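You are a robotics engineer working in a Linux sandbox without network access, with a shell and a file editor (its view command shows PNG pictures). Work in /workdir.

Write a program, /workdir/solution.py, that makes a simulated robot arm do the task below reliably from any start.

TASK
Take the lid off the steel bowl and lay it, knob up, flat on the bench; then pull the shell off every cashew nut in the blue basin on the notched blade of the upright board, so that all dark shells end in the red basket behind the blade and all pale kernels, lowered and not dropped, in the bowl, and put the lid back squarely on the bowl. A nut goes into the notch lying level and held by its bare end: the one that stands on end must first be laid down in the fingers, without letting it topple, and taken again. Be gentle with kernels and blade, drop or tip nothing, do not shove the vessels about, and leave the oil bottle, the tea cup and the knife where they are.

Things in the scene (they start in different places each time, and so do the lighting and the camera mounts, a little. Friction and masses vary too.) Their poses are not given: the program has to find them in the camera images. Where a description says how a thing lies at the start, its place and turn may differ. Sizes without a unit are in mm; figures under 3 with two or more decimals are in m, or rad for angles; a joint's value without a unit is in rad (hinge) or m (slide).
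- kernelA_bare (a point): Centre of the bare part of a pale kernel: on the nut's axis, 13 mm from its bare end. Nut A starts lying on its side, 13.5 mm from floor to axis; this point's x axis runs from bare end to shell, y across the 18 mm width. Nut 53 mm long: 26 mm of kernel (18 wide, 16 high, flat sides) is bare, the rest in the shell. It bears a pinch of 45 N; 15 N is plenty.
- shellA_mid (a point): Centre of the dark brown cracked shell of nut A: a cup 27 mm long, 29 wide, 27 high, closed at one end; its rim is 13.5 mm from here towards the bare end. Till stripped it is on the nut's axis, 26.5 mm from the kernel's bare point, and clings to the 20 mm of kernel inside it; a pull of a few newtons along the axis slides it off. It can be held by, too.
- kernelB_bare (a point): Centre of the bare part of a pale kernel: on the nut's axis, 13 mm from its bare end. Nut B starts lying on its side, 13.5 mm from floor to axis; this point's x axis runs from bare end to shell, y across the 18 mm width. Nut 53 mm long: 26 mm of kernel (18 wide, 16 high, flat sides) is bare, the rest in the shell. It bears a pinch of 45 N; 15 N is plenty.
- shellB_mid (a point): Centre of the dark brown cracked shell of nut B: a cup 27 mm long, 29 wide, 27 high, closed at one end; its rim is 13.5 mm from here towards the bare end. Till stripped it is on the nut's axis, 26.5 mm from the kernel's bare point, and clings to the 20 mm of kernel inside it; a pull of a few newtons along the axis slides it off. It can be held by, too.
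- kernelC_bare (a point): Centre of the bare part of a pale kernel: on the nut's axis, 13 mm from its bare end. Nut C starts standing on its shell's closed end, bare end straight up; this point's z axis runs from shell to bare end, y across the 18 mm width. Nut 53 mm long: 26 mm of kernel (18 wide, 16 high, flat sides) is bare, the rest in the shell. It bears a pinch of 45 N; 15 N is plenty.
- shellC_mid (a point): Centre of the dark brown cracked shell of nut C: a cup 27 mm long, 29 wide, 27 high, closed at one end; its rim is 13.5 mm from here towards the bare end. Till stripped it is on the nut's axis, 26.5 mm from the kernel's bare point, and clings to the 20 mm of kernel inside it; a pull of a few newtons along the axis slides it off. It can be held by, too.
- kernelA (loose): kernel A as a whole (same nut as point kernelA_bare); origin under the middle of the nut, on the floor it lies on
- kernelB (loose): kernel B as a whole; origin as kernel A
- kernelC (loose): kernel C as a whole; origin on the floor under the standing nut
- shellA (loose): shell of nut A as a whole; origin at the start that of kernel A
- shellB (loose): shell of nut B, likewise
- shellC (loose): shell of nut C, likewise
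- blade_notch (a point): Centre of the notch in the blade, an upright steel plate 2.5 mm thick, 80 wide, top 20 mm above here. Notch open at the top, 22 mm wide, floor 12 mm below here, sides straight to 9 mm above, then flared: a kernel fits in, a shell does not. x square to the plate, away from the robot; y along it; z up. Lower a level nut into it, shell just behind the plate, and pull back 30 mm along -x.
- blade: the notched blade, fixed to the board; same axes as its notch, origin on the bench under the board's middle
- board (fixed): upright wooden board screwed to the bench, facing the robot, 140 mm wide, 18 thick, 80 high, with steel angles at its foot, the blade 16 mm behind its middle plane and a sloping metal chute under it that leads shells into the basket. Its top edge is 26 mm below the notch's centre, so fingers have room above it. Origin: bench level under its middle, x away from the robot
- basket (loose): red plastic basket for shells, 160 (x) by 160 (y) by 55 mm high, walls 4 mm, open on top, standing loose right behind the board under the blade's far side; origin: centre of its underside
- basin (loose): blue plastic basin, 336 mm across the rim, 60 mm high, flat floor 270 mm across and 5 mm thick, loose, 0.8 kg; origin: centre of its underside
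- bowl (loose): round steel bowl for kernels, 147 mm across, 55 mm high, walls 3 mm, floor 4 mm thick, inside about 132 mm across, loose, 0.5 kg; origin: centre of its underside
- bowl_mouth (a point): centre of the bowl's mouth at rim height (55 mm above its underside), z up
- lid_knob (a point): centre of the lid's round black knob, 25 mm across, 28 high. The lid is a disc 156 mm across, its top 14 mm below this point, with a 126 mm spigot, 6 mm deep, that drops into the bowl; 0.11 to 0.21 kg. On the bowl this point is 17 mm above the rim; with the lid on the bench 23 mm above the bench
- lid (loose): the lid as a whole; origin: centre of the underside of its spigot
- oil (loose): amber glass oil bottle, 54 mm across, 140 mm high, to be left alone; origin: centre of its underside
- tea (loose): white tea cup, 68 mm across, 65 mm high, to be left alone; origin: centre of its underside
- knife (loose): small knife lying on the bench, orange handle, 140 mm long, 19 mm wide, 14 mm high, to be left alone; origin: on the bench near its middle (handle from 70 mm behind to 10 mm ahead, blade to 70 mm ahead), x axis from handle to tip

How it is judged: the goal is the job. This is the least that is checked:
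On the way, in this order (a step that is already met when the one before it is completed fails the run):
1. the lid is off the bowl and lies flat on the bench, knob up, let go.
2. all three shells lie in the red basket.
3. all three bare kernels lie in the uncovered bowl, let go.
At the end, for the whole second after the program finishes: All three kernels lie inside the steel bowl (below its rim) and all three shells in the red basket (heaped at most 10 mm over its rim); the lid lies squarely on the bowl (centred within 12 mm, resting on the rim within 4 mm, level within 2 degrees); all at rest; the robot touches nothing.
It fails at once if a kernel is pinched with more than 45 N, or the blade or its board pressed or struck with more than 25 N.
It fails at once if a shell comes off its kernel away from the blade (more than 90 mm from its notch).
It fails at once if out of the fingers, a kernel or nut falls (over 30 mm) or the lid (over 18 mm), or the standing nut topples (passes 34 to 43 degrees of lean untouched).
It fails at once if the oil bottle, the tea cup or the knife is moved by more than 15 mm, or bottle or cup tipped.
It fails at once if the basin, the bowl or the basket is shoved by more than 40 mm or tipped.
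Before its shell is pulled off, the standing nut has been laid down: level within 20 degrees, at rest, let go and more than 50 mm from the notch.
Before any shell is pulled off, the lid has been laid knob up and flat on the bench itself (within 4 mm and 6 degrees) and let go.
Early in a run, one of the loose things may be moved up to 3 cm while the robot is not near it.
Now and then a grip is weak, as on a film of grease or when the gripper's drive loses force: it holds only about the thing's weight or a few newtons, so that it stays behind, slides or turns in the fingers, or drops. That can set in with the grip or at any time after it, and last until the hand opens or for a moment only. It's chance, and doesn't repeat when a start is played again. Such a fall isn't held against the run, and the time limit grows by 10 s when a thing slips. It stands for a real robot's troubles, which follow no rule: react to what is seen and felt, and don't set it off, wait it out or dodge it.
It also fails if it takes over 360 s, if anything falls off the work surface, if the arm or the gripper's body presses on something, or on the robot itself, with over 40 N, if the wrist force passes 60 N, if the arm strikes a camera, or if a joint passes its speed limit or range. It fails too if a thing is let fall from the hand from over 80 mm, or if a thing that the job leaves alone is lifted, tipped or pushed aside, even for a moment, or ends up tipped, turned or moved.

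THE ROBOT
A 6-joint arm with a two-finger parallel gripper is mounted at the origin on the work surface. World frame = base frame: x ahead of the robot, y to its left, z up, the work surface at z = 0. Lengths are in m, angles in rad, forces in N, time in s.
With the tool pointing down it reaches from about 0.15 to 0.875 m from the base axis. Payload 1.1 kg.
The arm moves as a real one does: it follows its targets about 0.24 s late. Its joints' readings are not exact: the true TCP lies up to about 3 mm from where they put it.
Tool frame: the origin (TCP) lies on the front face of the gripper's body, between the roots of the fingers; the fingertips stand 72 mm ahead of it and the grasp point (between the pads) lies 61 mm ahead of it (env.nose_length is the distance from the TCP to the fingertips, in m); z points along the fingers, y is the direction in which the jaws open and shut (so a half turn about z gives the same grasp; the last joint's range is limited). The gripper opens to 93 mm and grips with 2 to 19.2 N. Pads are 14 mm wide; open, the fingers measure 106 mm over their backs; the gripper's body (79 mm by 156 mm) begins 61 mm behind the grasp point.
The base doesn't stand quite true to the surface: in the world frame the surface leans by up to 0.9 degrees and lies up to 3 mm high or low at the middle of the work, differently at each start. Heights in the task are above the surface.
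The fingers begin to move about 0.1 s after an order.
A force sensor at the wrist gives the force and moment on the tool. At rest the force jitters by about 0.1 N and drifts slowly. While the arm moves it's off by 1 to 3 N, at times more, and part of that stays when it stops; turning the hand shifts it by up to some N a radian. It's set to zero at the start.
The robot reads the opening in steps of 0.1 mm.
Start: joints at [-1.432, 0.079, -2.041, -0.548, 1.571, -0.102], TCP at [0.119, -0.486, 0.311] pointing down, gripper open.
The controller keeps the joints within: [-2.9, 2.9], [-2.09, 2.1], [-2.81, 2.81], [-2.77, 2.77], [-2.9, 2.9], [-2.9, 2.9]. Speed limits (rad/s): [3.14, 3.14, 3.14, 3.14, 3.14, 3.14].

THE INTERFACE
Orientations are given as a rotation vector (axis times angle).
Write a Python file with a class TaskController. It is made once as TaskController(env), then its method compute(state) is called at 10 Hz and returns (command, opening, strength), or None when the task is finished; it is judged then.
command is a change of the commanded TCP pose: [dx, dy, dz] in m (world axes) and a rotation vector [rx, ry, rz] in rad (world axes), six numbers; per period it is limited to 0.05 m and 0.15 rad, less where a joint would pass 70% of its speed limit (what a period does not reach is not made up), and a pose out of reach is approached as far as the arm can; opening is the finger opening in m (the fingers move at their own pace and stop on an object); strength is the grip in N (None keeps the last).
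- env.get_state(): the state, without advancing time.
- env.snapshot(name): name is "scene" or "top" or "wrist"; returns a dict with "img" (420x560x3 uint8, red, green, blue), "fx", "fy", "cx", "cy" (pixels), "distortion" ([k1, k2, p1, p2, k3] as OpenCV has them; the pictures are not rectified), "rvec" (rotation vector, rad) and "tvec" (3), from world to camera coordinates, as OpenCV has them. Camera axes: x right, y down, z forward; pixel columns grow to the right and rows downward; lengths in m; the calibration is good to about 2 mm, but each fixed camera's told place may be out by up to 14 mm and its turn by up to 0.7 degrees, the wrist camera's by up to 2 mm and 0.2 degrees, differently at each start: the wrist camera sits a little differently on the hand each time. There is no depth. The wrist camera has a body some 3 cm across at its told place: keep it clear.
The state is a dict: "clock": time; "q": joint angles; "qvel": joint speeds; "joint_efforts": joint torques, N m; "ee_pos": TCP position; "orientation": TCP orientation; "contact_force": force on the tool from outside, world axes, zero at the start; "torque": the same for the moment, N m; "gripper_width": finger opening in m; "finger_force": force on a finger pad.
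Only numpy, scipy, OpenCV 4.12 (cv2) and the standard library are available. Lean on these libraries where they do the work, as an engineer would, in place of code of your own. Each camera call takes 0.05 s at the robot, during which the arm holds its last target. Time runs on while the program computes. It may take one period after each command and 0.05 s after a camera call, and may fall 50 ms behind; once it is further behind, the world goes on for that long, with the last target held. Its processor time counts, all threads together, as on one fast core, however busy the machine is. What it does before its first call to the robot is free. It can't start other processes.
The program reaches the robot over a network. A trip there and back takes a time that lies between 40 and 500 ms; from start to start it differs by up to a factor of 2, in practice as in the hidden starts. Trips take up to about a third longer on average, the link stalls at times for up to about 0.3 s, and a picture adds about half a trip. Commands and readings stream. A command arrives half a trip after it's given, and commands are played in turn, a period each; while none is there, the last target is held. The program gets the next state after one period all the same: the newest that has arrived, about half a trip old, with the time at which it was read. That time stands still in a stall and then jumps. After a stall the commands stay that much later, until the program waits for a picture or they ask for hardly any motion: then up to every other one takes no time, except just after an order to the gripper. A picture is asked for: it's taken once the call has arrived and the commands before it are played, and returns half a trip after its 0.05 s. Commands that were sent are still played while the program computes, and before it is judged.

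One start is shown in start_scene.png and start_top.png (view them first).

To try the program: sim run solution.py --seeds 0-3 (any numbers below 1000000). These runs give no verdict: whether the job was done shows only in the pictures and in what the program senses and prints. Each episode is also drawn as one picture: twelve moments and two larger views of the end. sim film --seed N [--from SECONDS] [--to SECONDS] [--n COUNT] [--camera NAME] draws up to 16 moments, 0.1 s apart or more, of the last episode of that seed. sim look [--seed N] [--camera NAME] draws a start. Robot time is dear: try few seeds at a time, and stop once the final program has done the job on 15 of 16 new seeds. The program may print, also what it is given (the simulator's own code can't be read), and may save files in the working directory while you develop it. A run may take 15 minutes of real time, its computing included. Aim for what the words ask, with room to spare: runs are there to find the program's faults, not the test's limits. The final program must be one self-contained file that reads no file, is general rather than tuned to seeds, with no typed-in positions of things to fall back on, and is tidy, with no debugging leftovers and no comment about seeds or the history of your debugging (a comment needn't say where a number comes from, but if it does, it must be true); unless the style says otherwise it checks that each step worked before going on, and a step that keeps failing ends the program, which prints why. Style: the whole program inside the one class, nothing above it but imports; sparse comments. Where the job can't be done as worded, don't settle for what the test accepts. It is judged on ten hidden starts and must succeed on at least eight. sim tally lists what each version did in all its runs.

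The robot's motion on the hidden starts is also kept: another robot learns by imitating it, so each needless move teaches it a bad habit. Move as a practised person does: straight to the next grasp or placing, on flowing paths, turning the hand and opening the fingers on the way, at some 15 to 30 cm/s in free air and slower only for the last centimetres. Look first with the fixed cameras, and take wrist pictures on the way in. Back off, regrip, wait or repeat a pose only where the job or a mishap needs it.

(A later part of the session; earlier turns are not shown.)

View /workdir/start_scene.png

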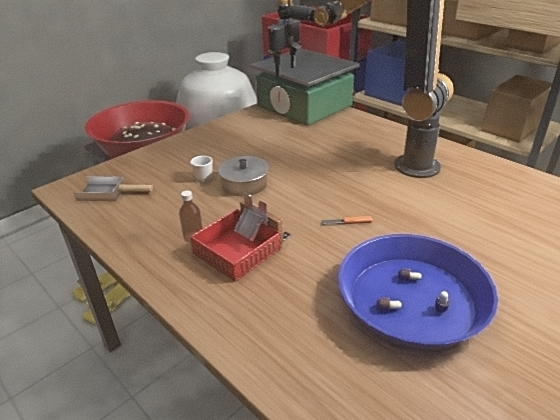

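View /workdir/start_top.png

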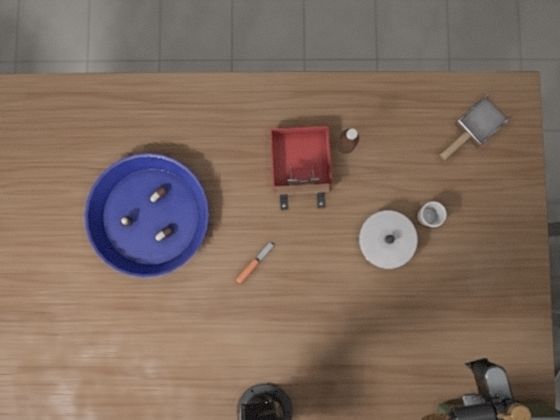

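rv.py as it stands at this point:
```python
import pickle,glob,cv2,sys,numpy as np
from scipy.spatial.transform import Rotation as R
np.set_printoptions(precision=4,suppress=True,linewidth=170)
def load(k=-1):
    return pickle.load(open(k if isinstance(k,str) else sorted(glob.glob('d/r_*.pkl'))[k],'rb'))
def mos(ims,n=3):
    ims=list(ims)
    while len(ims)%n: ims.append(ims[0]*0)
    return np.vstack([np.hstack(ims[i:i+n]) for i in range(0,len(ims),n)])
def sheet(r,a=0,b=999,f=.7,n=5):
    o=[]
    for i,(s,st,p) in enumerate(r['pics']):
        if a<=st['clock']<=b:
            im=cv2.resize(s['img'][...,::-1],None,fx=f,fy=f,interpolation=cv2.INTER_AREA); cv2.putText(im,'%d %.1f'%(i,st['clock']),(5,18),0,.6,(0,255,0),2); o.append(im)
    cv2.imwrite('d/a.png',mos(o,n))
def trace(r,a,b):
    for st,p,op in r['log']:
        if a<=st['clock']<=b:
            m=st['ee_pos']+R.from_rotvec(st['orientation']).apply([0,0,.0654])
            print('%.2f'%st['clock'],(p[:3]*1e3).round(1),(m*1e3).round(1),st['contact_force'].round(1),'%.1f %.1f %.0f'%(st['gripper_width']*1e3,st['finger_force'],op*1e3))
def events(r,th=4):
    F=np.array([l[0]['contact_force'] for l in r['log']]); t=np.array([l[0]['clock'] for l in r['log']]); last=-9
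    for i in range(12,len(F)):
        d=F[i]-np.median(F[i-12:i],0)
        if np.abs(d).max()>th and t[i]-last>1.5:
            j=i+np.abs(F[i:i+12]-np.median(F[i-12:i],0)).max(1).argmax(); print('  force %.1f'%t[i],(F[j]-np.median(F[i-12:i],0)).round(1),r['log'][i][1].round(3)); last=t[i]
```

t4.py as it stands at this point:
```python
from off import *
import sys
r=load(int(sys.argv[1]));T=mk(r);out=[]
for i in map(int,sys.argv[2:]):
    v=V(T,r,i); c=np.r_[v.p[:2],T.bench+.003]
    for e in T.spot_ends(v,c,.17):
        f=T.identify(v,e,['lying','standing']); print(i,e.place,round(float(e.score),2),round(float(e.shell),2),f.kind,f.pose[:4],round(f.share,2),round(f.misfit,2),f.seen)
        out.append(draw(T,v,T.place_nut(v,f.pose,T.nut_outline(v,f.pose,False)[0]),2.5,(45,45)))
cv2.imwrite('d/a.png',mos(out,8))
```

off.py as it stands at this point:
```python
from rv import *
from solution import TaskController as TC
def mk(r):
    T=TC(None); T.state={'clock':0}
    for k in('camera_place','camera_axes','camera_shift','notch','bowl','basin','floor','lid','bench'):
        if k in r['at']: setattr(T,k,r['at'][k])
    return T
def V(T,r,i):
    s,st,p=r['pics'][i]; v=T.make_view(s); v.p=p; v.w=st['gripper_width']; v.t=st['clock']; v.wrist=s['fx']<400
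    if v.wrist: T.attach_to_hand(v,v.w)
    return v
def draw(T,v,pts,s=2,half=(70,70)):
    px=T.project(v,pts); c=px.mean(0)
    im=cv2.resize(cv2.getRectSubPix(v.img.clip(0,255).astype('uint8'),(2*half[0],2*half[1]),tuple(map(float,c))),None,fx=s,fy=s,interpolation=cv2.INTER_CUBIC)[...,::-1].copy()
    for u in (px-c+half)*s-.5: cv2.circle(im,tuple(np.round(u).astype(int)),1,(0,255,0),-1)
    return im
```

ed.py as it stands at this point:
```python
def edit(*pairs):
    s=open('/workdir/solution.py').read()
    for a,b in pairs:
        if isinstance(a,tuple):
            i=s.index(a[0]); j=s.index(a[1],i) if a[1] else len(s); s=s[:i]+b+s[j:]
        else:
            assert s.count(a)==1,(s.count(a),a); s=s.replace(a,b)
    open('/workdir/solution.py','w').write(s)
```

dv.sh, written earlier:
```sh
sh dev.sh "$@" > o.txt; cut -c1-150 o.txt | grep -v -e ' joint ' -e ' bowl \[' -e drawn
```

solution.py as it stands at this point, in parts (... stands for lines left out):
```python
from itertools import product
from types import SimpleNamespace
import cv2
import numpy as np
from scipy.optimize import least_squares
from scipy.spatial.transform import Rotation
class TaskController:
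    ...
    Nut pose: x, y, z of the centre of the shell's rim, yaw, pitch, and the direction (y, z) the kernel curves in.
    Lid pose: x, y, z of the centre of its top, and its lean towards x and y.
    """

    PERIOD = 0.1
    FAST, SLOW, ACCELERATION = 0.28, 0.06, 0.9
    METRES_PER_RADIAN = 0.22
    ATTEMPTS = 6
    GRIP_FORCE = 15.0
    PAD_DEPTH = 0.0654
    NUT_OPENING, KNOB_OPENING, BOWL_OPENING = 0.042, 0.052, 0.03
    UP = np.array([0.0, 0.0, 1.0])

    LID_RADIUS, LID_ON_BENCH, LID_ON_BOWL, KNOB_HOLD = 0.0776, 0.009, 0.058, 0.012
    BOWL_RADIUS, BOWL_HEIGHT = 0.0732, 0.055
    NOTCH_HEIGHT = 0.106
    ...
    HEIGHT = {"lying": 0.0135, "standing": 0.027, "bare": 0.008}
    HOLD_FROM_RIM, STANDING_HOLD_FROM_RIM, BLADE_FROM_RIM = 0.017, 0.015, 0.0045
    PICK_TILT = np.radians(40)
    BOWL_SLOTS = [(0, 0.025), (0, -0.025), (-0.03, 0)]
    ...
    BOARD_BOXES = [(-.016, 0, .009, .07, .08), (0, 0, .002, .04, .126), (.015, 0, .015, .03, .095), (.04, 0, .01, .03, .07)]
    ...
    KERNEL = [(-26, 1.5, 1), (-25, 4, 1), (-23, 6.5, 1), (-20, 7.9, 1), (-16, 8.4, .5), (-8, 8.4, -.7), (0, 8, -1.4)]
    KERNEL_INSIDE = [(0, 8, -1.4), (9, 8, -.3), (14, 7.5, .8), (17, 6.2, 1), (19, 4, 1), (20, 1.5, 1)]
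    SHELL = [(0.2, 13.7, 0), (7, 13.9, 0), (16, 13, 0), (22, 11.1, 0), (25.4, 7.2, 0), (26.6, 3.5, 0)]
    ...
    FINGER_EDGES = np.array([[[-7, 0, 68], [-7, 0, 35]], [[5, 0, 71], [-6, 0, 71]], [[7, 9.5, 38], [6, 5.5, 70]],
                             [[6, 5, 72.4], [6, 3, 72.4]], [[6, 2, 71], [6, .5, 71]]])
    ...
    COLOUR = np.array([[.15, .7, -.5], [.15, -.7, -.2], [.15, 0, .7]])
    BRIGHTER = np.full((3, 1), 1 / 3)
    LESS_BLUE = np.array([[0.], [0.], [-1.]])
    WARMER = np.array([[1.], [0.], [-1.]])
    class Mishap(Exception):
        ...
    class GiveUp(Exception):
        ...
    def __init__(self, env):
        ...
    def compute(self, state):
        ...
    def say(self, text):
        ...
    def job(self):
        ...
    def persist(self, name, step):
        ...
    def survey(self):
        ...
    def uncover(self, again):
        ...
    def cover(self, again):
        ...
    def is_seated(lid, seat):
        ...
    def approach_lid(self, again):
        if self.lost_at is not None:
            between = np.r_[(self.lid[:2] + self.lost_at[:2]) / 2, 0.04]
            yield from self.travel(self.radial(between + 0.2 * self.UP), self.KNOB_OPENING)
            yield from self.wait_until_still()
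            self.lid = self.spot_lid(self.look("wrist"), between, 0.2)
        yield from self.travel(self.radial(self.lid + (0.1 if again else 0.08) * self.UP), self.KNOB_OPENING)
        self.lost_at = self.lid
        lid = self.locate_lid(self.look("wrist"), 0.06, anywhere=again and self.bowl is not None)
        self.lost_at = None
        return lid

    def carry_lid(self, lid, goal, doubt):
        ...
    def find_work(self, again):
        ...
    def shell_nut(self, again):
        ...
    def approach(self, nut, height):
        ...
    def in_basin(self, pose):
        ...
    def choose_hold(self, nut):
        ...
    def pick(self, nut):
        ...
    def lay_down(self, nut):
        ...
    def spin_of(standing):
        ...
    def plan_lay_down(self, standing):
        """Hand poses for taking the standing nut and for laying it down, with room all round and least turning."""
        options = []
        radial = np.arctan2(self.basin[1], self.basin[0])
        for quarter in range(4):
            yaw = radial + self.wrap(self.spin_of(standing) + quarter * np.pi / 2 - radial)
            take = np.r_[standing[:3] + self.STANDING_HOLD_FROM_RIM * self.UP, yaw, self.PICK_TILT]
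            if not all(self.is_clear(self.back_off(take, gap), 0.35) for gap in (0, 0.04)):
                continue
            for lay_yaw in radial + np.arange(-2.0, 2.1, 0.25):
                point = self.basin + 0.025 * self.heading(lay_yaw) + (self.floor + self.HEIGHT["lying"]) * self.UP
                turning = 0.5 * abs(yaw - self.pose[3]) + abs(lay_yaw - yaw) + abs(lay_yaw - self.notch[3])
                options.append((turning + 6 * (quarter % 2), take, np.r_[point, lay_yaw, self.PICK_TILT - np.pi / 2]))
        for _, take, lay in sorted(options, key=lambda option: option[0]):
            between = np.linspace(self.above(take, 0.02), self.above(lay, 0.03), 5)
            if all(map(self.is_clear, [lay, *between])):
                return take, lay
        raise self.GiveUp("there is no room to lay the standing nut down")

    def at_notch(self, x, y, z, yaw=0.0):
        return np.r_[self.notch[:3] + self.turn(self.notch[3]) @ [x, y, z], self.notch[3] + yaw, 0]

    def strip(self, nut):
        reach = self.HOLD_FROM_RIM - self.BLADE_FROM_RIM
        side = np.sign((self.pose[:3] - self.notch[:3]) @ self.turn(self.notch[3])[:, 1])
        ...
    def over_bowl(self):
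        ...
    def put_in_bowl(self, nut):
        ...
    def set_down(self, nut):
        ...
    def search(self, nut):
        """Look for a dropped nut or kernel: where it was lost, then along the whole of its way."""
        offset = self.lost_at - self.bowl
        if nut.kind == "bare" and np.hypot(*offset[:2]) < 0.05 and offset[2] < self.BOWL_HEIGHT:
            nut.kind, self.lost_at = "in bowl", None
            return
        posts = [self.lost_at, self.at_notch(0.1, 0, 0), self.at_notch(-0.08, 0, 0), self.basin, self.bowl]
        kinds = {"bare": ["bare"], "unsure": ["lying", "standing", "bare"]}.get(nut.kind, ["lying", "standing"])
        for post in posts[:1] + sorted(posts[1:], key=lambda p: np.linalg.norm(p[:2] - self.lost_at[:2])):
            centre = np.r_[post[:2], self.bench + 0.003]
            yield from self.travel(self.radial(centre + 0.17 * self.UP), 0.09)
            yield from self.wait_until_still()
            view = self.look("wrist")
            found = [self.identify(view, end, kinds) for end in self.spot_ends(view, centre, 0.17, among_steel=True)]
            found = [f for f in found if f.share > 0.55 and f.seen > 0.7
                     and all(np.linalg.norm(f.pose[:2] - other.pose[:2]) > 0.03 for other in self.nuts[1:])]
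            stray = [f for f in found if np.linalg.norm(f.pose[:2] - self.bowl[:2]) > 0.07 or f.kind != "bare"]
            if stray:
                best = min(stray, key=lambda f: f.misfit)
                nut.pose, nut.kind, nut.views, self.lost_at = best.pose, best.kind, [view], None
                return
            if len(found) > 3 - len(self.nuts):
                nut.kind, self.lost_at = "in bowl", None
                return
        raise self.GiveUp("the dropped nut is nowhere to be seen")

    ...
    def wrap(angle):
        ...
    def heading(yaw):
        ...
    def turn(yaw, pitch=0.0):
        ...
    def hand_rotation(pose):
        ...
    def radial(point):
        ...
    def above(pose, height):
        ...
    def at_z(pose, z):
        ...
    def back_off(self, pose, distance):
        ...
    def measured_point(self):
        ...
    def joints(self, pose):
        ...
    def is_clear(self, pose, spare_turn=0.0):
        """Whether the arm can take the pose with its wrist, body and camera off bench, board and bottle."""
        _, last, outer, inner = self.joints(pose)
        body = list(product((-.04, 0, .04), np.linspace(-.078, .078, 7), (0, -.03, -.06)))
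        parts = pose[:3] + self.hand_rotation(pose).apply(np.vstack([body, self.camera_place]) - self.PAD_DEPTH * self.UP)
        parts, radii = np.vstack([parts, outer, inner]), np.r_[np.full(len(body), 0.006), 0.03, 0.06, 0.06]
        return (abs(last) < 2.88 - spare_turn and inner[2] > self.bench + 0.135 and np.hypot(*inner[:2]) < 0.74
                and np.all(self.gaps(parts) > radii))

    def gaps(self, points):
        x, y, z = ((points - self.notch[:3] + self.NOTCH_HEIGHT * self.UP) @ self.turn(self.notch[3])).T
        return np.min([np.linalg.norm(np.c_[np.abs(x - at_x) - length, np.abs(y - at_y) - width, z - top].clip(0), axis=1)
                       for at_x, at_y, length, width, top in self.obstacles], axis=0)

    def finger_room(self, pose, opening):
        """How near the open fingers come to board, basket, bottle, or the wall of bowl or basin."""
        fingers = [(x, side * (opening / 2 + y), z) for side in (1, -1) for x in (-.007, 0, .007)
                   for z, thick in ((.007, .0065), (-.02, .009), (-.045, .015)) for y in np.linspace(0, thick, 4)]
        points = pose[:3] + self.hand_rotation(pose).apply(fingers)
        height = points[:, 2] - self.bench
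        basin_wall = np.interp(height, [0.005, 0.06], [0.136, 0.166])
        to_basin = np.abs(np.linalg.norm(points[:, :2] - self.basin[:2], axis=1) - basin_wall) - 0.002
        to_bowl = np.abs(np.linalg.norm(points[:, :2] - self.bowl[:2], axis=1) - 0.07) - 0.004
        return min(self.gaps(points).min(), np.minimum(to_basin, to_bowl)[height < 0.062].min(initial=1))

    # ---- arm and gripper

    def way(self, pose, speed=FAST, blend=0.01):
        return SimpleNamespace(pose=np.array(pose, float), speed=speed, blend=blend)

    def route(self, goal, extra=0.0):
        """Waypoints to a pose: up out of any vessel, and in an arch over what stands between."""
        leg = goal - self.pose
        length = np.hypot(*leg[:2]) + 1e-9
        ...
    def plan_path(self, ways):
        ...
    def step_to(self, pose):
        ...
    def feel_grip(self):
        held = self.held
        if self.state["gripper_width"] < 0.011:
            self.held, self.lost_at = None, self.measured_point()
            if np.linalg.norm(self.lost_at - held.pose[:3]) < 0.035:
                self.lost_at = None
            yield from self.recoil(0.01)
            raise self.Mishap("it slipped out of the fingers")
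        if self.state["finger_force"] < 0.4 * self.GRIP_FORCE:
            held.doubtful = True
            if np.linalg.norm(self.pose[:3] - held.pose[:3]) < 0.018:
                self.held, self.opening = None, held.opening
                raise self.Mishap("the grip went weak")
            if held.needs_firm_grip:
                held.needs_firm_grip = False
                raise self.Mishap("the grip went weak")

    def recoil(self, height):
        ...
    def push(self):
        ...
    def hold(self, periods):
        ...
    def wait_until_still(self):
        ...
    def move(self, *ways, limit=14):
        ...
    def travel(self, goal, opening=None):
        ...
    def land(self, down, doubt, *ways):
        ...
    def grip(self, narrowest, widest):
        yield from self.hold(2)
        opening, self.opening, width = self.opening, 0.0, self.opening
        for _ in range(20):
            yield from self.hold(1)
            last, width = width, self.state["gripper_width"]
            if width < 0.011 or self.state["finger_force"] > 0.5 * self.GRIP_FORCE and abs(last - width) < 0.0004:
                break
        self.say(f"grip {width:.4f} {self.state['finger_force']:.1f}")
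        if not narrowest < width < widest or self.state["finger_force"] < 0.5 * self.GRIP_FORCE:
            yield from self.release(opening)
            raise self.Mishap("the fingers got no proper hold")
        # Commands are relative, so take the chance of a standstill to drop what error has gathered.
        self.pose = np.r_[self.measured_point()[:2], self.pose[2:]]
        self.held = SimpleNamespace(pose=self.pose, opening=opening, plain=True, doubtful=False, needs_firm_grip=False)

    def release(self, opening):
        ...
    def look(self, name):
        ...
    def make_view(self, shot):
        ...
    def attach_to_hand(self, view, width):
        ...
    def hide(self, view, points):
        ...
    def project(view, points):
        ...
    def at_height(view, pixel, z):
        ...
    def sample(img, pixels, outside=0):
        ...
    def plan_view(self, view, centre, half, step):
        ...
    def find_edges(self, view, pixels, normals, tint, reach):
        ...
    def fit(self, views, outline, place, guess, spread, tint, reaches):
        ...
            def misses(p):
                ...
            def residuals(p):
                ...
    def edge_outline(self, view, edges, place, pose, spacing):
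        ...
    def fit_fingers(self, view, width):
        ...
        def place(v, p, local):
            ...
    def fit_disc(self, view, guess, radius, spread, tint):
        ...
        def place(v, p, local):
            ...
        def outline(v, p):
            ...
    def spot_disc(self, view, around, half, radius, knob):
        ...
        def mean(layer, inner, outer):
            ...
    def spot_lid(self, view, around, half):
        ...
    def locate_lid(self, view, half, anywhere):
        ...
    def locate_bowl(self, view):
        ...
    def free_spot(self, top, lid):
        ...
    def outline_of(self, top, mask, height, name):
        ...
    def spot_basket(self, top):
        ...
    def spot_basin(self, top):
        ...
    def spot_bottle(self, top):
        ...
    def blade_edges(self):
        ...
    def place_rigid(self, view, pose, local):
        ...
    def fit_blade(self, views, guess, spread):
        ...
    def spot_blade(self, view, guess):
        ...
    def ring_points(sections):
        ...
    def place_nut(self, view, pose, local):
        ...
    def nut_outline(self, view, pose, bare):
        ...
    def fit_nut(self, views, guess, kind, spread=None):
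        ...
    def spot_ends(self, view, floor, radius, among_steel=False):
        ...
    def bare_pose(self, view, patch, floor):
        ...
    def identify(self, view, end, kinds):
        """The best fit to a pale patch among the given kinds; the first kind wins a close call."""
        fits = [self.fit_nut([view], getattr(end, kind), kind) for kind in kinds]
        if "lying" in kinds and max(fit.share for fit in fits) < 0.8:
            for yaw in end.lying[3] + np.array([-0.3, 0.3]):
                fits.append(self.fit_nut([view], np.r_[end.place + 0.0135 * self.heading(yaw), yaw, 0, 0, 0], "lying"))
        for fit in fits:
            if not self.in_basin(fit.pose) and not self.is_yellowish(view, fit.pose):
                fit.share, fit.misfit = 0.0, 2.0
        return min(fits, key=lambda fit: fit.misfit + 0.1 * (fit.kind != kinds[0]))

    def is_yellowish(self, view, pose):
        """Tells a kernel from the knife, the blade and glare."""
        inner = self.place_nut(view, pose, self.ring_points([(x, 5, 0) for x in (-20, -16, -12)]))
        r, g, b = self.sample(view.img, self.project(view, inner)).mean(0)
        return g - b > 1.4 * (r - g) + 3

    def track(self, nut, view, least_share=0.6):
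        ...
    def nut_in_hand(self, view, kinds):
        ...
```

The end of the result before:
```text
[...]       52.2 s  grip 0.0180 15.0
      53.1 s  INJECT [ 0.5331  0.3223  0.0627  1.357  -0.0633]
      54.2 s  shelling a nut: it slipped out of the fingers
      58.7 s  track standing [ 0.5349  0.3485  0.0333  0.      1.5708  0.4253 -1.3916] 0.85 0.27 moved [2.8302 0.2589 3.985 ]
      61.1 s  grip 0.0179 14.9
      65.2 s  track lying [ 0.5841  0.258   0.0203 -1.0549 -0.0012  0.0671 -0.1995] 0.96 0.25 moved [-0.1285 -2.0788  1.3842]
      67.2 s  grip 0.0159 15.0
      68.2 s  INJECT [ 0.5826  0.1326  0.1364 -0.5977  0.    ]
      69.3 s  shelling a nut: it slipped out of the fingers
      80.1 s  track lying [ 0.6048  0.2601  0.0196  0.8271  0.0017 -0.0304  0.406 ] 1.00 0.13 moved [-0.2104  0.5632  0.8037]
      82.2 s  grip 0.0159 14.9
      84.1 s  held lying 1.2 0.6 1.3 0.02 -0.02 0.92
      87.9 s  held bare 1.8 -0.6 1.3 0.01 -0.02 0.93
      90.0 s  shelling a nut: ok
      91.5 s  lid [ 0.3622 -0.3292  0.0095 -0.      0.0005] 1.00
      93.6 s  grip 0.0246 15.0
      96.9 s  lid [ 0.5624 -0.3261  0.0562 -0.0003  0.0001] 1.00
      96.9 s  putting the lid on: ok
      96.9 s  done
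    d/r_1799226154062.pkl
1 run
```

```bash
cd /workdir; python3 -c "
from rv import *
r=load(-2); sheet(r,43,f=.7); import shutil; shutil.copy('d/a.png','d/b.png'); print([(i,round(p[1]['clock'])) for i,p in enumerate(load(-1)['pics'])])"; python3 t4.py -2 12 13
```

View /workdir/d/b.png

```text
[(0, 0), (1, 1), (2, 4), (3, 10), (4, 11), (5, 19), (6, 19), (7, 22), (8, 26), (9, 30), (10, 35), (11, 39), (12, 43), (13, 48), (14, 50), (15, 57), (16, 59), (17, 66), (18, 72), (19, 74), (20, 76), (21, 79), (22, 81), (23, 85), (24, 88), (25, 92), (26, 97)]
12 [0.4863 0.0015 0.0187] 0.45 0.3 lying [0.4765 0.0146 0.0197 2.1893] 0.0 2.0 1.0
12 [ 0.5803 -0.0025  0.0187] 0.29 0.56 lying [0.577  0.0118 0.0179 1.6288] 0.0 2.0 1.0
12 [ 0.5863 -0.0505  0.0187] 0.28 0.67 lying [ 0.5883 -0.0607  0.0171 -1.3405] 0.0 2.0 1.0
12 [0.4543 0.0295 0.0187] 0.25 0.48 lying [0.4452 0.0376 0.0179 2.3151] 0.0 2.0 1.0
12 [0.5423 0.0135 0.0187] 0.21 0.54 lying [0.5534 0.0195 0.0194 0.5906] 0.0 2.0 1.0
12 [ 0.5583 -0.0845  0.0187] 0.21 0.63 lying [ 0.567  -0.0855  0.0187  0.0607] 0.0 2.0 1.0
13 [0.4838 0.0007 0.0187] 0.42 0.29 lying [0.4741 0.0141 0.0182 2.1762] 0.0 2.0 1.0
13 [ 0.5978 -0.0533  0.0187] 0.28 0.65 lying [ 0.5974 -0.066   0.0187 -1.6851] 0.0 2.0 1.0
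13 [0.4518 0.0287 0.0187] 0.23 0.48 lying [0.4429 0.0371 0.0179 2.3214] 0.0 2.0 1.0
```

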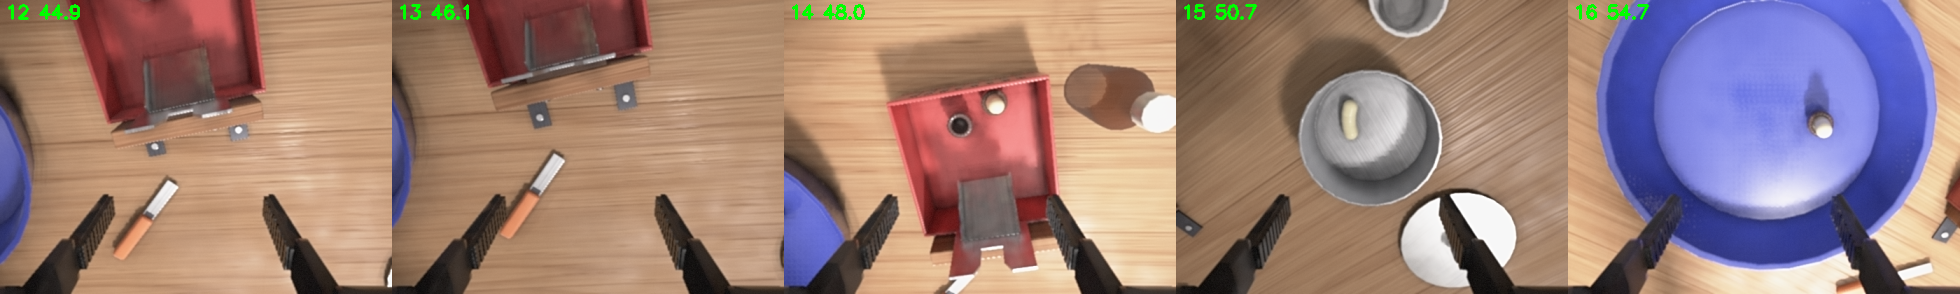

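```bash
cd /workdir; python3 t4.py -2 14; python3 - <<'E'
from off import *
r=load(-2);T=mk(r);v=V(T,r,14)
print(v.img[140:160:4,292:316:4].round().astype(int).tolist())
for e in T.spot_ends(v,np.r_[v.p[:2],T.bench],.17,True)[:3]:
    f=T.fit_nut([v],e.standing,'standing'); print(e.place,f.pose,f.share,f.misfit,T.is_yellowish(v,f.pose))
E
```

```text
14 [ 0.7239 -0.0337  0.0187] 0.61 0.73 lying [ 0.721  -0.0454  0.0196 -2.0098] 0.0 2.0 1.0
14 [ 0.5359 -0.0297  0.0187] 0.27 0.81 lying [ 0.526  -0.0469  0.02   -1.8923] 0.0 2.0 1.0
14 [0.6159 0.0083 0.0187] 0.21 0.36 lying [ 0.628   0.0016  0.0187 -0.2935] 0.0 2.0 1.0
[[[162, 117, 100], [165, 117, 96], [174, 127, 105], [174, 131, 109], [142, 105, 86], [113, 82, 68]], [[186, 133, 111], [189, 148, 121], [208, 177, 146], [218, 191, 160], [216, 191, 161], [162, 132, 110]], [[205, 160, 133], [233, 210, 178], [247, 237, 210], [249, 243, 221], [249, 242, 218], [252, 237, 211]], [[217, 188, 158], [249, 240, 215], [248, 246, 233], [248, 247, 238], [248, 247, 237], [255, 249, 230]], [[193, 171, 147], [253, 247, 227], [248, 247, 239], [248, 248, 245], [249, 248, 242], [255, 245, 230]]]
[ 0.7239 -0.0337  0.0157] [ 0.7317 -0.0305  0.0293 -0.      1.5707 -1.1973 -0.3098] 0.8955223880597015 0.23576456944409585 False
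[ 0.5339 -0.0317  0.0157] [ 0.5584 -0.0321  0.0296  0.      1.5708  0.2343 -0.0763] 0.234375 1.192242070789533 False
```

```bash
cd /workdir; python3 - <<'E'
from ed import edit
edit(("self.is_yellowish(view, fit.pose)","self.is_yellowish(view, fit)"),("def is_yellowish(self, view, pose):","def is_yellowish(self, view, fit):"),
("inner = self.place_nut(view, pose, ","inner = self.place_nut(view, fit.pose, "),("g - b > 1.4 * (r - g) + 3",'g - b > (1.4 if fit.kind == "bare" else 0.9) * (r - g) + 3'),
(('''        if self.state["gripper_width"] < 0.011:
            self.held, self.lost_at''',"            yield from self.recoil(0.01)"),'''        if abs(self.state["gripper_width"] - held.width) < 0.003:
            held.last_at = self.measured_point()
        if self.state["gripper_width"] < 0.011:
            stayed_behind = np.linalg.norm(held.last_at - held.pose[:3]) < 0.035
            self.held, self.lost_at = None, None if stayed_behind else held.last_at
'''),
("SimpleNamespace(pose=self.pose, opening=opening, plain=True, doubtful=False, needs_firm_grip=False)","SimpleNamespace(pose=self.pose, last_at=self.pose[:3], opening=opening, width=width,\n                                    plain=True, doubtful=False, needs_firm_grip=False)"),
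(("            between = np.r_[(self.lid","        yield from self.travel(self.radial(self.lid + (0.1"),'''            around = np.r_[self.lost_at[:2], self.LID_ON_BOWL]
            yield from self.travel(self.radial(around + 0.18 * self.UP), self.KNOB_OPENING)
            yield from self.wait_until_still()
            self.lid = self.spot_lid(self.look("wrist"), around, 0.18)
'''),
(("        posts = [self.lost_at,","            centre = np.r_[post"),'''        basket = self.at_notch(0.1, 0, 0)
        first = basket if np.linalg.norm(self.lost_at - self.notch[:3]) < 0.035 else self.lost_at
        others = [post for post in (basket, self.at_notch(-0.08, 0, 0), self.basin, self.bowl) if post is not first]
        kinds = {"bare": ["bare"], "unsure": ["lying", "standing", "bare"]}.get(nut.kind, ["lying", "standing"])
        for post in [first, *sorted(others, key=lambda post: np.linalg.norm(post[:2] - self.lost_at[:2]))]:
'''))
E
sh dv.sh 11 "(3,pull(.018))"; sh dv.sh 14 "(2,pull(.02)),(6,pull(.035))"
```

```text
seed 11: stopped at 59.53 s: the arm or the gripper's body pressed on something with over 40 N (gripper body/arm wrist3 on kernelC_c0) (59.53 s, 0.7 s
  peaks (forces smoothed over 0.04 s; joint_speed as a share of its limit): {'wrist_N': 39.7, 'joint_speed': 0.41}
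  printed:
       2.6 s  lid [ 0.5233 -0.3693  0.0556 -0.0002  0.0007] 0.98
       4.4 s  grip 0.0246 15.0
       8.2 s  taking the lid off: ok
      10.6 s  finding the blade and the nuts: ok
      13.3 s  track lying [ 0.4963  0.2867  0.0112 -2.8488  0.0012 -1.1841  0.1961] 0.97 0.28 moved [ 7.3395 -0.9815 -9.4366]
      13.3 s  track standing [ 0.5865  0.263   0.0327  0.      1.5701 -0.3351 -1.5657] 0.86 0.31 moved [ 6.2566  3.0823 -1.4359]
      13.3 s  track lying [ 0.563   0.3701  0.0146  1.0505  0.001  -0.9954  0.1025] 0.96 0.28 moved [ 2.6131 -5.9034 -6.0863]
      15.1 s  grip 0.0179 15.0
      17.2 s  held lying 0.1 2.1 1.0 0.00 -0.01 0.89
      21.3 s  held bare 1.1 -0.4 0.8 -0.01 -0.04 0.98
      23.0 s  shelling a nut: ok
      27.6 s  track standing [ 0.5849  0.2608  0.0291 -0.      1.5699 -0.894  -1.2346] 0.95 0.17 moved [-1.612  -2.2175 -3.6087]
      27.6 s  track lying [ 0.4968  0.2884  0.0138 -2.8281  0.0012 -1.2197  0.2647] 1.00 0.12 moved [0.4768 1.6792 2.5622]
      29.5 s  grip 0.0190 13.7
      32.9 s  held lying 1.3 0.7 1.4 0.13 -0.02 0.93
      34.5 s  INJECT [ 0.5756 -0.0285  0.1056  0.0794  0.    ]
      35.5 s  shelling a nut: it slipped out of the fingers
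      40.6 s  track standing [ 0.5864  0.2605  0.0279  0.      1.5699 -1.0489 -1.5366] 0.00 2.00 moved [0. 0. 0.]
      40.6 s  track standing [ 0.7083 -0.0207  0.0284  0.      1.5706  1.5669 -0.8046] 0.89 0.34 moved [ 1.3772 -1.692  -2.9526]
      46.6 s  grip 0.0159 14.9
      52.3 s  track standing [ 0.5847  0.2583  0.0295  0.      1.571   0.0263 -0.6862] 0.94 0.24 moved [-1.6869 -2.1468  1.565 ]
      52.3 s  track standing [ 0.4881  0.2878  0.029   0.      1.5717 -0.6144  1.2888] 0.86 0.30 moved [-0.908   0.1038  2.0801]
      54.9 s  track standing [0.4904 0.2908 0.0289 0.     1.5711 0.3553 1.2063] 1.00 0.13 moved [ 2.3099  3.0097 -0.082 ]
      57.2 s  grip 0.0209 15.0
1 run
seed 14: ran (75.23 s, 0.72 s of it while the program computed)
  peaks (forces smoothed over 0.04 s; joint_speed as a share of its limit): {'wrist_N': 19.09, 'joint_speed': 0.39}
  printed:
       2.5 s  lid [ 0.4387 -0.2723  0.0571  0.0001  0.0003] 1.00
       4.3 s  grip 0.0246 15.0
       8.2 s  taking the lid off: ok
      10.5 s  finding the blade and the nuts: ok
      13.1 s  track lying [ 0.4597  0.2652  0.0142 -2.7842  0.     -0.7547  0.0332] 1.00 0.10 moved [ 6.0912 -5.0647 -2.9196]
      13.1 s  track standing [0.4547 0.3743 0.0298 0.     1.5708 0.8188 0.8391] 1.00 0.04 moved [ 4.8081 -3.7945 -0.8439]
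      13.1 s  track lying [ 0.5465  0.3257  0.0164 -0.5905 -0.0005 -0.9557 -0.1076] 1.00 0.06 moved [ 1.1554 -5.4627 -0.7172]
      15.0 s  grip 0.0179 15.0
      15.1 s  shelling a nut: the grip went weak
      16.1 s  track lying [ 0.4603  0.2655  0.0146 -2.7761 -0.     -0.8518  0.0214] 0.97 0.11 moved [0.6674 0.2871 0.3884]
      16.1 s  track standing [ 0.4545  0.3748  0.0294 -0.      1.5707  0.7149  0.8297] 1.00 0.06 moved [-0.2339  0.4535 -0.3522]
      16.1 s  track lying [ 0.5461  0.3253  0.016  -0.5876 -0.001  -0.9342 -0.1547] 1.00 0.11 moved [-0.3407 -0.3943 -0.3858]
      18.2 s  grip 0.0179 15.0
      20.0 s  held lying 1.2 -1.1 0.6 0.02 -0.05 0.74
      23.8 s  held bare 0.1 1.0 0.5 -0.01 -0.04 1.00
      25.7 s  shelling a nut: ok
      30.0 s  track standing [0.4533 0.3734 0.0304 0.     1.571  0.7016 1.0031] 0.89 0.22 moved [-1.2899 -1.1903  0.8305]
      30.0 s  track lying [ 0.4616  0.2651  0.0165 -2.7881  0.0012 -1.0783  0.2705] 0.90 0.31 moved [ 0.8981 -0.4823  1.5733]
      33.5 s  grip 0.0179 6.3
      34.1 s  shelling a nut: the fingers got no proper hold
      34.8 s  track standing [0.4531 0.3735 0.0303 0.     1.5701 0.61   0.9361] 0.91 0.21 moved [-1.046  -1.2996  1.3234]
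      34.8 s  track lying [ 0.4598  0.2684  0.0159 -2.9952  0.0013 -0.9546  0.277 ] 0.78 0.43 moved [-1.8198  2.9374 -0.3965]
      36.7 s  grip 0.0179 11.2
      36.8 s  shelling a nut: the grip went weak
      37.8 s  track standing [0.4532 0.3736 0.0301 0.     1.5693 0.6743 0.9965] 0.91 0.22 moved [-0.869  -1.2484  1.3954]
      37.8 s  track lying [ 0.4598  0.2679  0.0156 -3.0024  0.0014 -0.9584  0.2921] 0.80 0.43 moved [-0.0233 -0.5305 -0.328 ]
      39.7 s  grip 0.0179 15.0
      43.0 s  held lying 0.1 1.0 0.6 0.02 0.00 0.95
      46.9 s  held bare 0.9 -0.2 0.7 -0.01 -0.03 0.93
      48.8 s  shelling a nut: ok
      51.9 s  track standing [0.454  0.3738 0.029  0.     1.5706 0.8178 0.5264] 1.00 0.05 moved [ 0.0202 -1.0856  0.3879]
      53.9 s  grip 0.0179 14.9
      57.8 s  track lying [ 0.5088  0.2955  0.0154 -0.9183 -0.0012  0.9502 -0.1958] 0.95 0.21 moved [ 0.7488 -0.9303 -0.1272]
      59.5 s  grip 0.0179 15.0
      61.3 s  held lying 1.3 -0.9 0.7 -0.02 -0.06 0.78
      65.2 s  held bare 1.1 -0.3 0.9 0.02 -0.04 1.00
      67.1 s  shelling a nut: ok
      68.5 s  lid [ 0.2387 -0.2774  0.007  -0.0001  0.0007] 1.00
      70.3 s  grip 0.0246 15.0
      73.5 s  lid [ 0.438  -0.2724  0.057  -0.0001  0.0005] 1.00
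      73.5 s  putting the lid on: ok
      73.5 s  done
    d/r_1799226294598.pkl
1 run
```

```bash
cd /workdir; python3 -c "
from rv import *
r=load('d/r_1799226294598.pkl'); events(r,5); trace(r,14.7,15.7); print(); trace(r,31.2,34.2);print(); trace(r,36.4,37.3)"
```

```text
  force 4.5 [-1.6  1.   6. ] [ 0.439 -0.273  0.086 -0.541  0.   ]
  force 7.6 [-2.9  4.3 20.1] [ 0.239 -0.276  0.018 -0.858  0.   ]
  force 32.1 [ 1.9 -5.2 -0.2] [0.478 0.271 0.016 3.296 0.   ]
  force 70.3 [-1.1  2.1  6.9] [ 0.239 -0.278  0.023 -0.858  0.   ]
14.73 [532.4 335.2  16.4] [531.5 335.4  18.2] [-0.1 -0.2 -0.2] 42.0 0.0 0
14.81 [532.4 335.2  16.4] [531.6 335.4  17.5] [ 0.2  0.2 -0.2] 31.9 0.0 0
14.93 [532.4 335.2  16.4] [531.7 335.4  17.1] [-0.2 -0.2  1.3] 17.9 15.0 0
15.00 [531.7 335.4  20.8] [531.7 335.4  17. ] [-0.2 -0.3  1.4] 17.9 15.0 0
15.10 [531.7 335.4  20.8] [531.6 335.4  16.7] [ 0.6 -0.1  0.4] 18.0 3.6 42
15.23 [531.7 335.4  20.8] [531.5 335.3  16.3] [0.  0.  0.2] 18.0 1.0 42
15.33 [531.7 335.4  20.8] [531.6 335.4  16.3] [ 0.5 -0.1 -0.1] 18.0 1.0 42
15.43 [531.7 335.4  20.8] [531.4 335.3  16.3] [ 0.3 -0.1 -0.2] 18.0 1.0 42
15.53 [531.7 335.4  24.4] [531.5 335.3  17.9] [ 0.8 -0.5  0.5] 33.5 0.0 42
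15.63 [531.7 335.4  35.4] [531.8 335.5  19.4] [ 0.6  0.3 -0.2] 41.0 0.0 42

31.28 [477.6 271.4  16.3] [477.9 272.   55. ] [-0.9  2.1 -0.3] 42.0 0.0 42
31.38 [477.6 271.4  16.3] [477.6 271.9  42.8] [-0.4  0.9  0.4] 42.0 0.0 42
31.48 [477.6 271.4  16.3] [477.2 271.7  32.6] [-1.1  0.3  1.2] 42.0 0.0 0
31.57 [477.6 271.4  16.3] [476.8 271.5  25.3] [-0.5  0.8  0.1] 42.0 0.0 0
31.69 [477.6 271.4  16.3] [476.5 271.4  19.8] [-0.   1.1 -0. ] 42.0 0.0 0
31.79 [477.6 271.4  16.3] [476.7 271.5  17.9] [-0.4  0.7 -0.6] 42.0 0.0 0
31.88 [477.6 271.4  16.3] [477.1 271.6  17.3] [-0.2  0.9 -0.1] 28.0 0.0 0
31.92 [477.6 271.4  16.3] [477.1 271.6  17.2] [ 0.4 -0.5  0. ] 20.0 13.7 0
32.08 [477.6 271.4  16.3] [477.6 271.4  17. ] [ 1.5 -4.5 -0.1] 17.6 14.6 0
32.19 [477.6 271.4  16.3] [477.5 271.6  16.7] [-0.1  0.8  0.2] 17.9 6.4 0
32.27 [477.6 271.4  16.3] [477.5 271.5  16.6] [-0.3  0.8  0. ] 17.9 6.3 0
32.39 [477.6 271.4  16.3] [477.4 271.5  16.5] [-0.2  1.1  0.3] 17.9 6.3 0
32.48 [477.6 271.4  16.3] [477.5 271.4  16.5] [-0.3  0.9  0.3] 17.9 6.3 0
32.58 [477.6 271.4  16.3] [477.4 271.5  16.4] [-0.3  0.9  0.3] 17.9 6.3 0
32.67 [477.6 271.4  16.3] [477.4 271.4  16.4] [-0.2  1.   0.2] 17.9 6.3 0
32.78 [477.6 271.4  16.3] [477.5 271.4  16.4] [-0.3  1.   0.1] 17.9 6.3 0
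32.89 [477.6 271.4  16.3] [477.5 271.4  16.4] [-0.2  1.   0.2] 17.9 6.3 0
32.98 [477.6 271.4  16.3] [477.4 271.4  16.4] [-0.2  0.8  0.2] 17.9 6.3 0
33.06 [477.6 271.4  16.3] [477.5 271.4  16.4] [-0.2  1.   0.2] 17.9 6.3 0
33.17 [477.6 271.4  16.3] [477.4 271.4  16.4] [-0.2  0.9  0.2] 17.9 6.3 0
33.27 [477.6 271.4  16.3] [477.4 271.4  16.4] [-0.3  0.9  0.2] 17.9 6.3 0
33.37 [477.6 271.4  16.3] [477.5 271.4  16.4] [-0.2  0.9  0.2] 17.9 6.3 0
33.48 [477.6 271.4  16.3] [477.5 271.4  16.4] [-0.2  1.   0.3] 17.9 6.3 0
33.56 [477.6 271.4  16.3] [477.5 271.4  16.4] [-0.2  1.   0.2] 17.9 6.3 0
33.69 [477.6 271.4  16.3] [477.4 271.4  16.4] [-0.2  1.   0.3] 17.9 6.3 42
33.78 [477.6 271.4  16.3] [477.4 271.4  16.4] [-0.3  0.8  0.2] 17.9 6.3 42
33.88 [477.6 271.4  16.3] [477.4 271.4  16.4] [-0.2  0.9  0.2] 17.9 6.3 42
33.96 [477.6 271.4  16.3] [477.5 271.4  16.4] [-0.3  0.9  0.2] 17.9 6.3 42
34.09 [477.6 271.4  16.3] [477.4 271.4  16.4] [-0.4  0.8 -0.1] 33.5 0.0 42
34.15 [477.6 271.4  20.2] [477.4 271.4  16.4] [-0.3  0.8 -0.1] 39.6 0.0 42

36.40 [476.7 270.9  15.9] [476.4 270.7  18.2] [-0.4  1.5  0.3] 42.0 0.0 0
36.52 [476.7 270.9  15.9] [476.5 270.7  17. ] [-0.   0.9 -0.2] 23.7 0.0 0
36.62 [476.7 270.9  15.9] [476.5 270.8  16.7] [-0.4  0.7  1.5] 17.9 15.0 0
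36.72 [476.5 270.8  20.3] [476.5 270.8  16.5] [0.1 1.3 0.2] 17.9 11.2 0
36.83 [476.5 270.8  20.3] [476.4 270.7  16.1] [-0.1  0.9  0. ] 18.0 0.6 42
36.92 [476.5 270.8  20.3] [476.3 270.7  15.9] [-0.3  0.8  0.1] 18.0 0.5 42
36.99 [476.5 270.8  20.3] [476.3 270.7  15.8] [-0.2  0.9 -0.1] 18.0 0.5 42
37.13 [476.5 270.8  20.3] [476.  270.6  16.2] [ 0.2  0.3 -0.3] 18.4 0.0 42
37.22 [476.5 270.8  24. ] [476.3 270.7  17.7] [-0.1  0.4 -0.4] 33.5 0.0 42
```

```bash
cd /workdir; python3 -c "
from rv import *
r=load('d/r_1799226294598.pkl'); trace(r,6.5,8.3)"
python3 - <<'E'
from ed import edit
edit(("    GRIP_FORCE = 15.0\n","    GRIP_FORCE, WEAK_GRIP = 15.0, 9.0\n"),("ATTEMPTS = 6","ATTEMPTS = 8"),
('< 0.4 * self.GRIP_FORCE','< self.WEAK_GRIP'),
('self.state["finger_force"] > 0.5 * self.GRIP_FORCE and abs(last - width) < 0.0004:','self.state["finger_force"] > 0.1 and abs(last - width) < 0.0004:'),
('self.state["finger_force"] < 0.5 * self.GRIP_FORCE:','self.state["finger_force"] < self.WEAK_GRIP:'),
(("    def gaps(self","    # ---- arm and gripper"),'''    def gaps(self, points):
        """Each point's distance from board, basket, bottle, the walls of basin and bowl, and the other nuts."""
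        x, y, z = ((points - self.notch[:3] + self.NOTCH_HEIGHT * self.UP) @ self.turn(self.notch[3])).T
        gaps = [np.linalg.norm(np.c_[np.abs(x - at_x) - length, np.abs(y - at_y) - width, z - top].clip(0), axis=1)
                for at_x, at_y, length, width, top in self.obstacles]
        for centre, base, foot, rim, top in ((self.basin, self.floor, 0.136, 0.166, 0.055),
                                             (self.bowl, self.bowl[2], 0.07, 0.07, self.BOWL_HEIGHT)):
            height = points[:, 2] - base
            beside = np.linalg.norm(points[:, :2] - centre[:2], axis=1) - np.interp(height, [0, top], [foot, rim])
            gaps.append(np.hypot((np.abs(beside) - 0.003).clip(0), (height - top).clip(0)))
        for nut, (along, radius) in product(self.nuts[1:], ((-0.017, 0.013), (0.011, 0.019))):
            gaps.append(np.linalg.norm(points - nut.pose[:3] - along * self.turn(*nut.pose[3:5])[:, 0], axis=1) - radius)
        return np.min(gaps, axis=0)

    def finger_room(self, pose, opening):
        fingers = [(x, side * (opening / 2 + y), z) for side in (1, -1) for x in (-.007, 0, .007)
                   for z, thick in ((.007, .0065), (-.02, .009), (-.045, .015)) for y in np.linspace(0, thick, 4)]
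        return self.gaps(pose[:3] + self.hand_rotation(pose).apply(fingers)).min()

'''),
("product((-.04, 0, .04), np.linspace(-.078, .078, 7), (0, -.03, -.06))","product(np.linspace(-.04, .04, 5), np.linspace(-.078, .078, 9), (0, -.02, -.04, -.06))"),
("np.full(len(body), 0.006)","np.full(len(body), 0.005)"),
(("            for lay_yaw in radial +","        raise self.GiveUp(\"there is no room"),'''            for lay_yaw, ahead, aside in product(radial + np.arange(-2, 2.1, 0.25), (0.025, 0.06), (0, -0.045, 0.045)):
                point = self.basin + self.turn(lay_yaw) @ [ahead, aside, self.floor + self.HEIGHT["lying"]]
                turning = 0.5 * abs(yaw - self.pose[3]) + abs(lay_yaw - yaw) + abs(lay_yaw - self.notch[3])
                cost = turning + 6 * (quarter % 2) + 20 * (ahead + abs(aside))
                options.append((cost, take, np.r_[point, lay_yaw, self.PICK_TILT - np.pi / 2]))
        for _, take, lay in sorted(options, key=lambda option: option[0]):
            sweep = [lay, *np.linspace(self.above(take, 0.02), self.above(lay, 0.03), 6)]
            hanging = [pose[:3] + length * self.turn(pose[3], pose[4] + np.pi / 2 - self.PICK_TILT)[:, 0]
                       for pose, length in product(sweep, (0, 0.03))]
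            if all(map(self.is_clear, sweep)) and self.gaps(np.array(hanging)).min() > 0.02:
                return take, lay
'''),
('''            sweep = [lay, *np.linspace(self.above(take, 0.02), self.above(lay, 0.03), 6)]
            hanging = [pose[:3] + length * self.turn(pose[3], pose[4] + np.pi / 2 - self.PICK_TILT)[:, 0]
                       for pose, length in product(sweep, (0, 0.03))]
            if all(map(self.is_clear, sweep)) and self.gaps(np.array(hanging)).min() > 0.02:
                return take, lay
''','''            sweep = [lay, *np.linspace(self.above(take, 0.02), self.above(lay, 0.03), 6)]
            if all(self.is_clear(pose) and self.gaps(self.carried_axis(pose)).min() > 0.016 for pose in sweep):
                return take, lay
'''),
("    def at_notch(",'''    def carried_axis(self, pose):
        """Two points on the axis of the nut that was taken standing."""
        return pose[:3] + np.outer([0, 0.03], self.turn(pose[3], pose[4] + np.pi / 2 - self.PICK_TILT)[:, 0])

    def at_notch('''),
)
E
cat > t5.py <<'E'
from off import *
from types import SimpleNamespace as N
import time
rng=np.random.default_rng(0); bad=[0,0,0];ts=[];odd=0;n=0
for k in range(-12,0):
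    r=load(k)
    if 'basin' not in r['at'] or 'bench' not in r['at']: continue
    T=mk(r); T.obstacles=[*T.BOARD_BOXES,(.12,-.12,.03,.03,.142),(0,0,.002,.08,.055),(.156,0,.002,.08,.055),(.078,.078,.08,.002,.055),(.078,-.078,.08,.002,.055)]
    b0=T.basin.copy()
    for j in range(40):
        n+=1; T.basin=b0+np.r_[rng.uniform(-.04,.04),rng.uniform(-.02,.04),0]
        a=rng.uniform(0,7); rr=rng.uniform(.04,.095); sp=rng.uniform(0,7); T.pose=T.radial(T.bowl)
        p=np.r_[(T.basin+rr*T.heading(a))[:2],T.floor+.027,0,np.pi/2,np.cos(sp),np.sin(sp)]
        T.nuts=[None]; t=time.time()
        try:
            take,lay=T.plan_lay_down(p); odd+=abs(T.wrap(2*(take[3]-T.spin_of(p))))>1
        except T.GiveUp: bad[0]+=1; print('no lay',T.basin,rr,a,sp)
        ts.append(time.time()-t)
        o=N(pose=np.r_[(T.basin+.06*T.heading(a+2.1))[:2],p[2:]]); T.nuts=[None,o]
        try: T.plan_lay_down(p)
        except T.GiveUp: bad[1]+=1
        T.nuts.append(N(pose=np.r_[(T.basin+.06*T.heading(a-2.1))[:2],T.floor+.0135,rng.uniform(0,7),0,0,0]))
        h=T.choose_hold(N(kind='lying',pose=np.r_[p[:2],T.floor+.0135,sp,0,0,0])); bad[2]+=not h[2]
print(n,bad,odd,np.percentile(ts,[50,90,100]))
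E
python3 t5.py
```

```text
6.55 [ 238.7 -276.3   22.1] [ 238.1 -276.3   29.3] [ 0.6  0.3 -1.5] 24.6 15.0 0
6.66 [ 238.7 -276.3   21.6] [ 238.  -276.1   26.5] [ 0.7  0.2 -1.2] 24.6 15.0 0
6.76 [ 238.7 -276.3   21.1] [ 237.9 -275.9   25. ] [ 0.4  0.4 -1.9] 24.6 15.0 0
6.85 [ 238.7 -276.3   20.6] [ 237.8 -275.8   24. ] [ 0.1  0.2 -2.3] 24.6 15.0 0
6.96 [ 238.7 -276.3   20.1] [ 237.8 -275.7   23.1] [ 0.1  0.2 -1.9] 24.6 15.0 0
7.06 [ 238.7 -276.3   19.6] [ 237.9 -275.9   22.5] [-0.  -0.1 -1.8] 24.6 15.0 0
7.15 [ 238.7 -276.3   19.1] [ 238. -276.   22.] [ 0.4 -0.1 -1.7] 24.6 15.0 0
7.25 [ 238.7 -276.3   18.6] [ 238.  -276.1   21.5] [ 0.4 -0.1 -1.7] 24.6 15.0 0
7.34 [ 238.7 -276.3   18.1] [ 238.  -276.1   21. ] [-0.1  0.2 -1.4] 24.6 15.0 0
7.42 [ 238.7 -276.3   17.6] [ 238.  -276.1   20.6] [ 0.1 -0.2 -1.7] 24.6 15.0 0
7.56 [ 238.7 -276.3   17.6] [ 238.2 -276.2   20.1] [-0.6  0.6  1.6] 24.6 15.0 0
7.62 [ 238.7 -276.3   17.6] [ 238.4 -276.5   20. ] [-1.2  1.7  4.9] 24.6 15.0 0
7.73 [ 238.7 -276.3   17.6] [ 238.7 -276.9   20. ] [-1.6  2.7  9.9] 24.6 15.0 52
7.84 [ 238.7 -276.3   17.6] [ 238.9 -277.3   20. ] [-2.5  3.8 14.4] 24.6 15.0 52
7.94 [ 238.7 -276.3   17.6] [ 239.1 -277.6   20. ] [-2.5  4.2 17.3] 24.6 15.0 52
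8.05 [ 238.7 -276.3   17.6] [ 239.2 -277.8   20. ] [-2.6  4.5 18.3] 24.6 15.0 52
8.16 [ 238.7 -276.3   21.8] [ 238.6 -276.8   18.5] [ 0.5  0.3 -0.2] 38.7 0.0 52
8.26 [ 238.7 -276.3   34.3] [ 238.4 -276.6   18. ] [0.3 0.1 0. ] 50.4 0.0 52
400 [0, 0, 0] 13 [0.0137 0.0178 0.0202]
```

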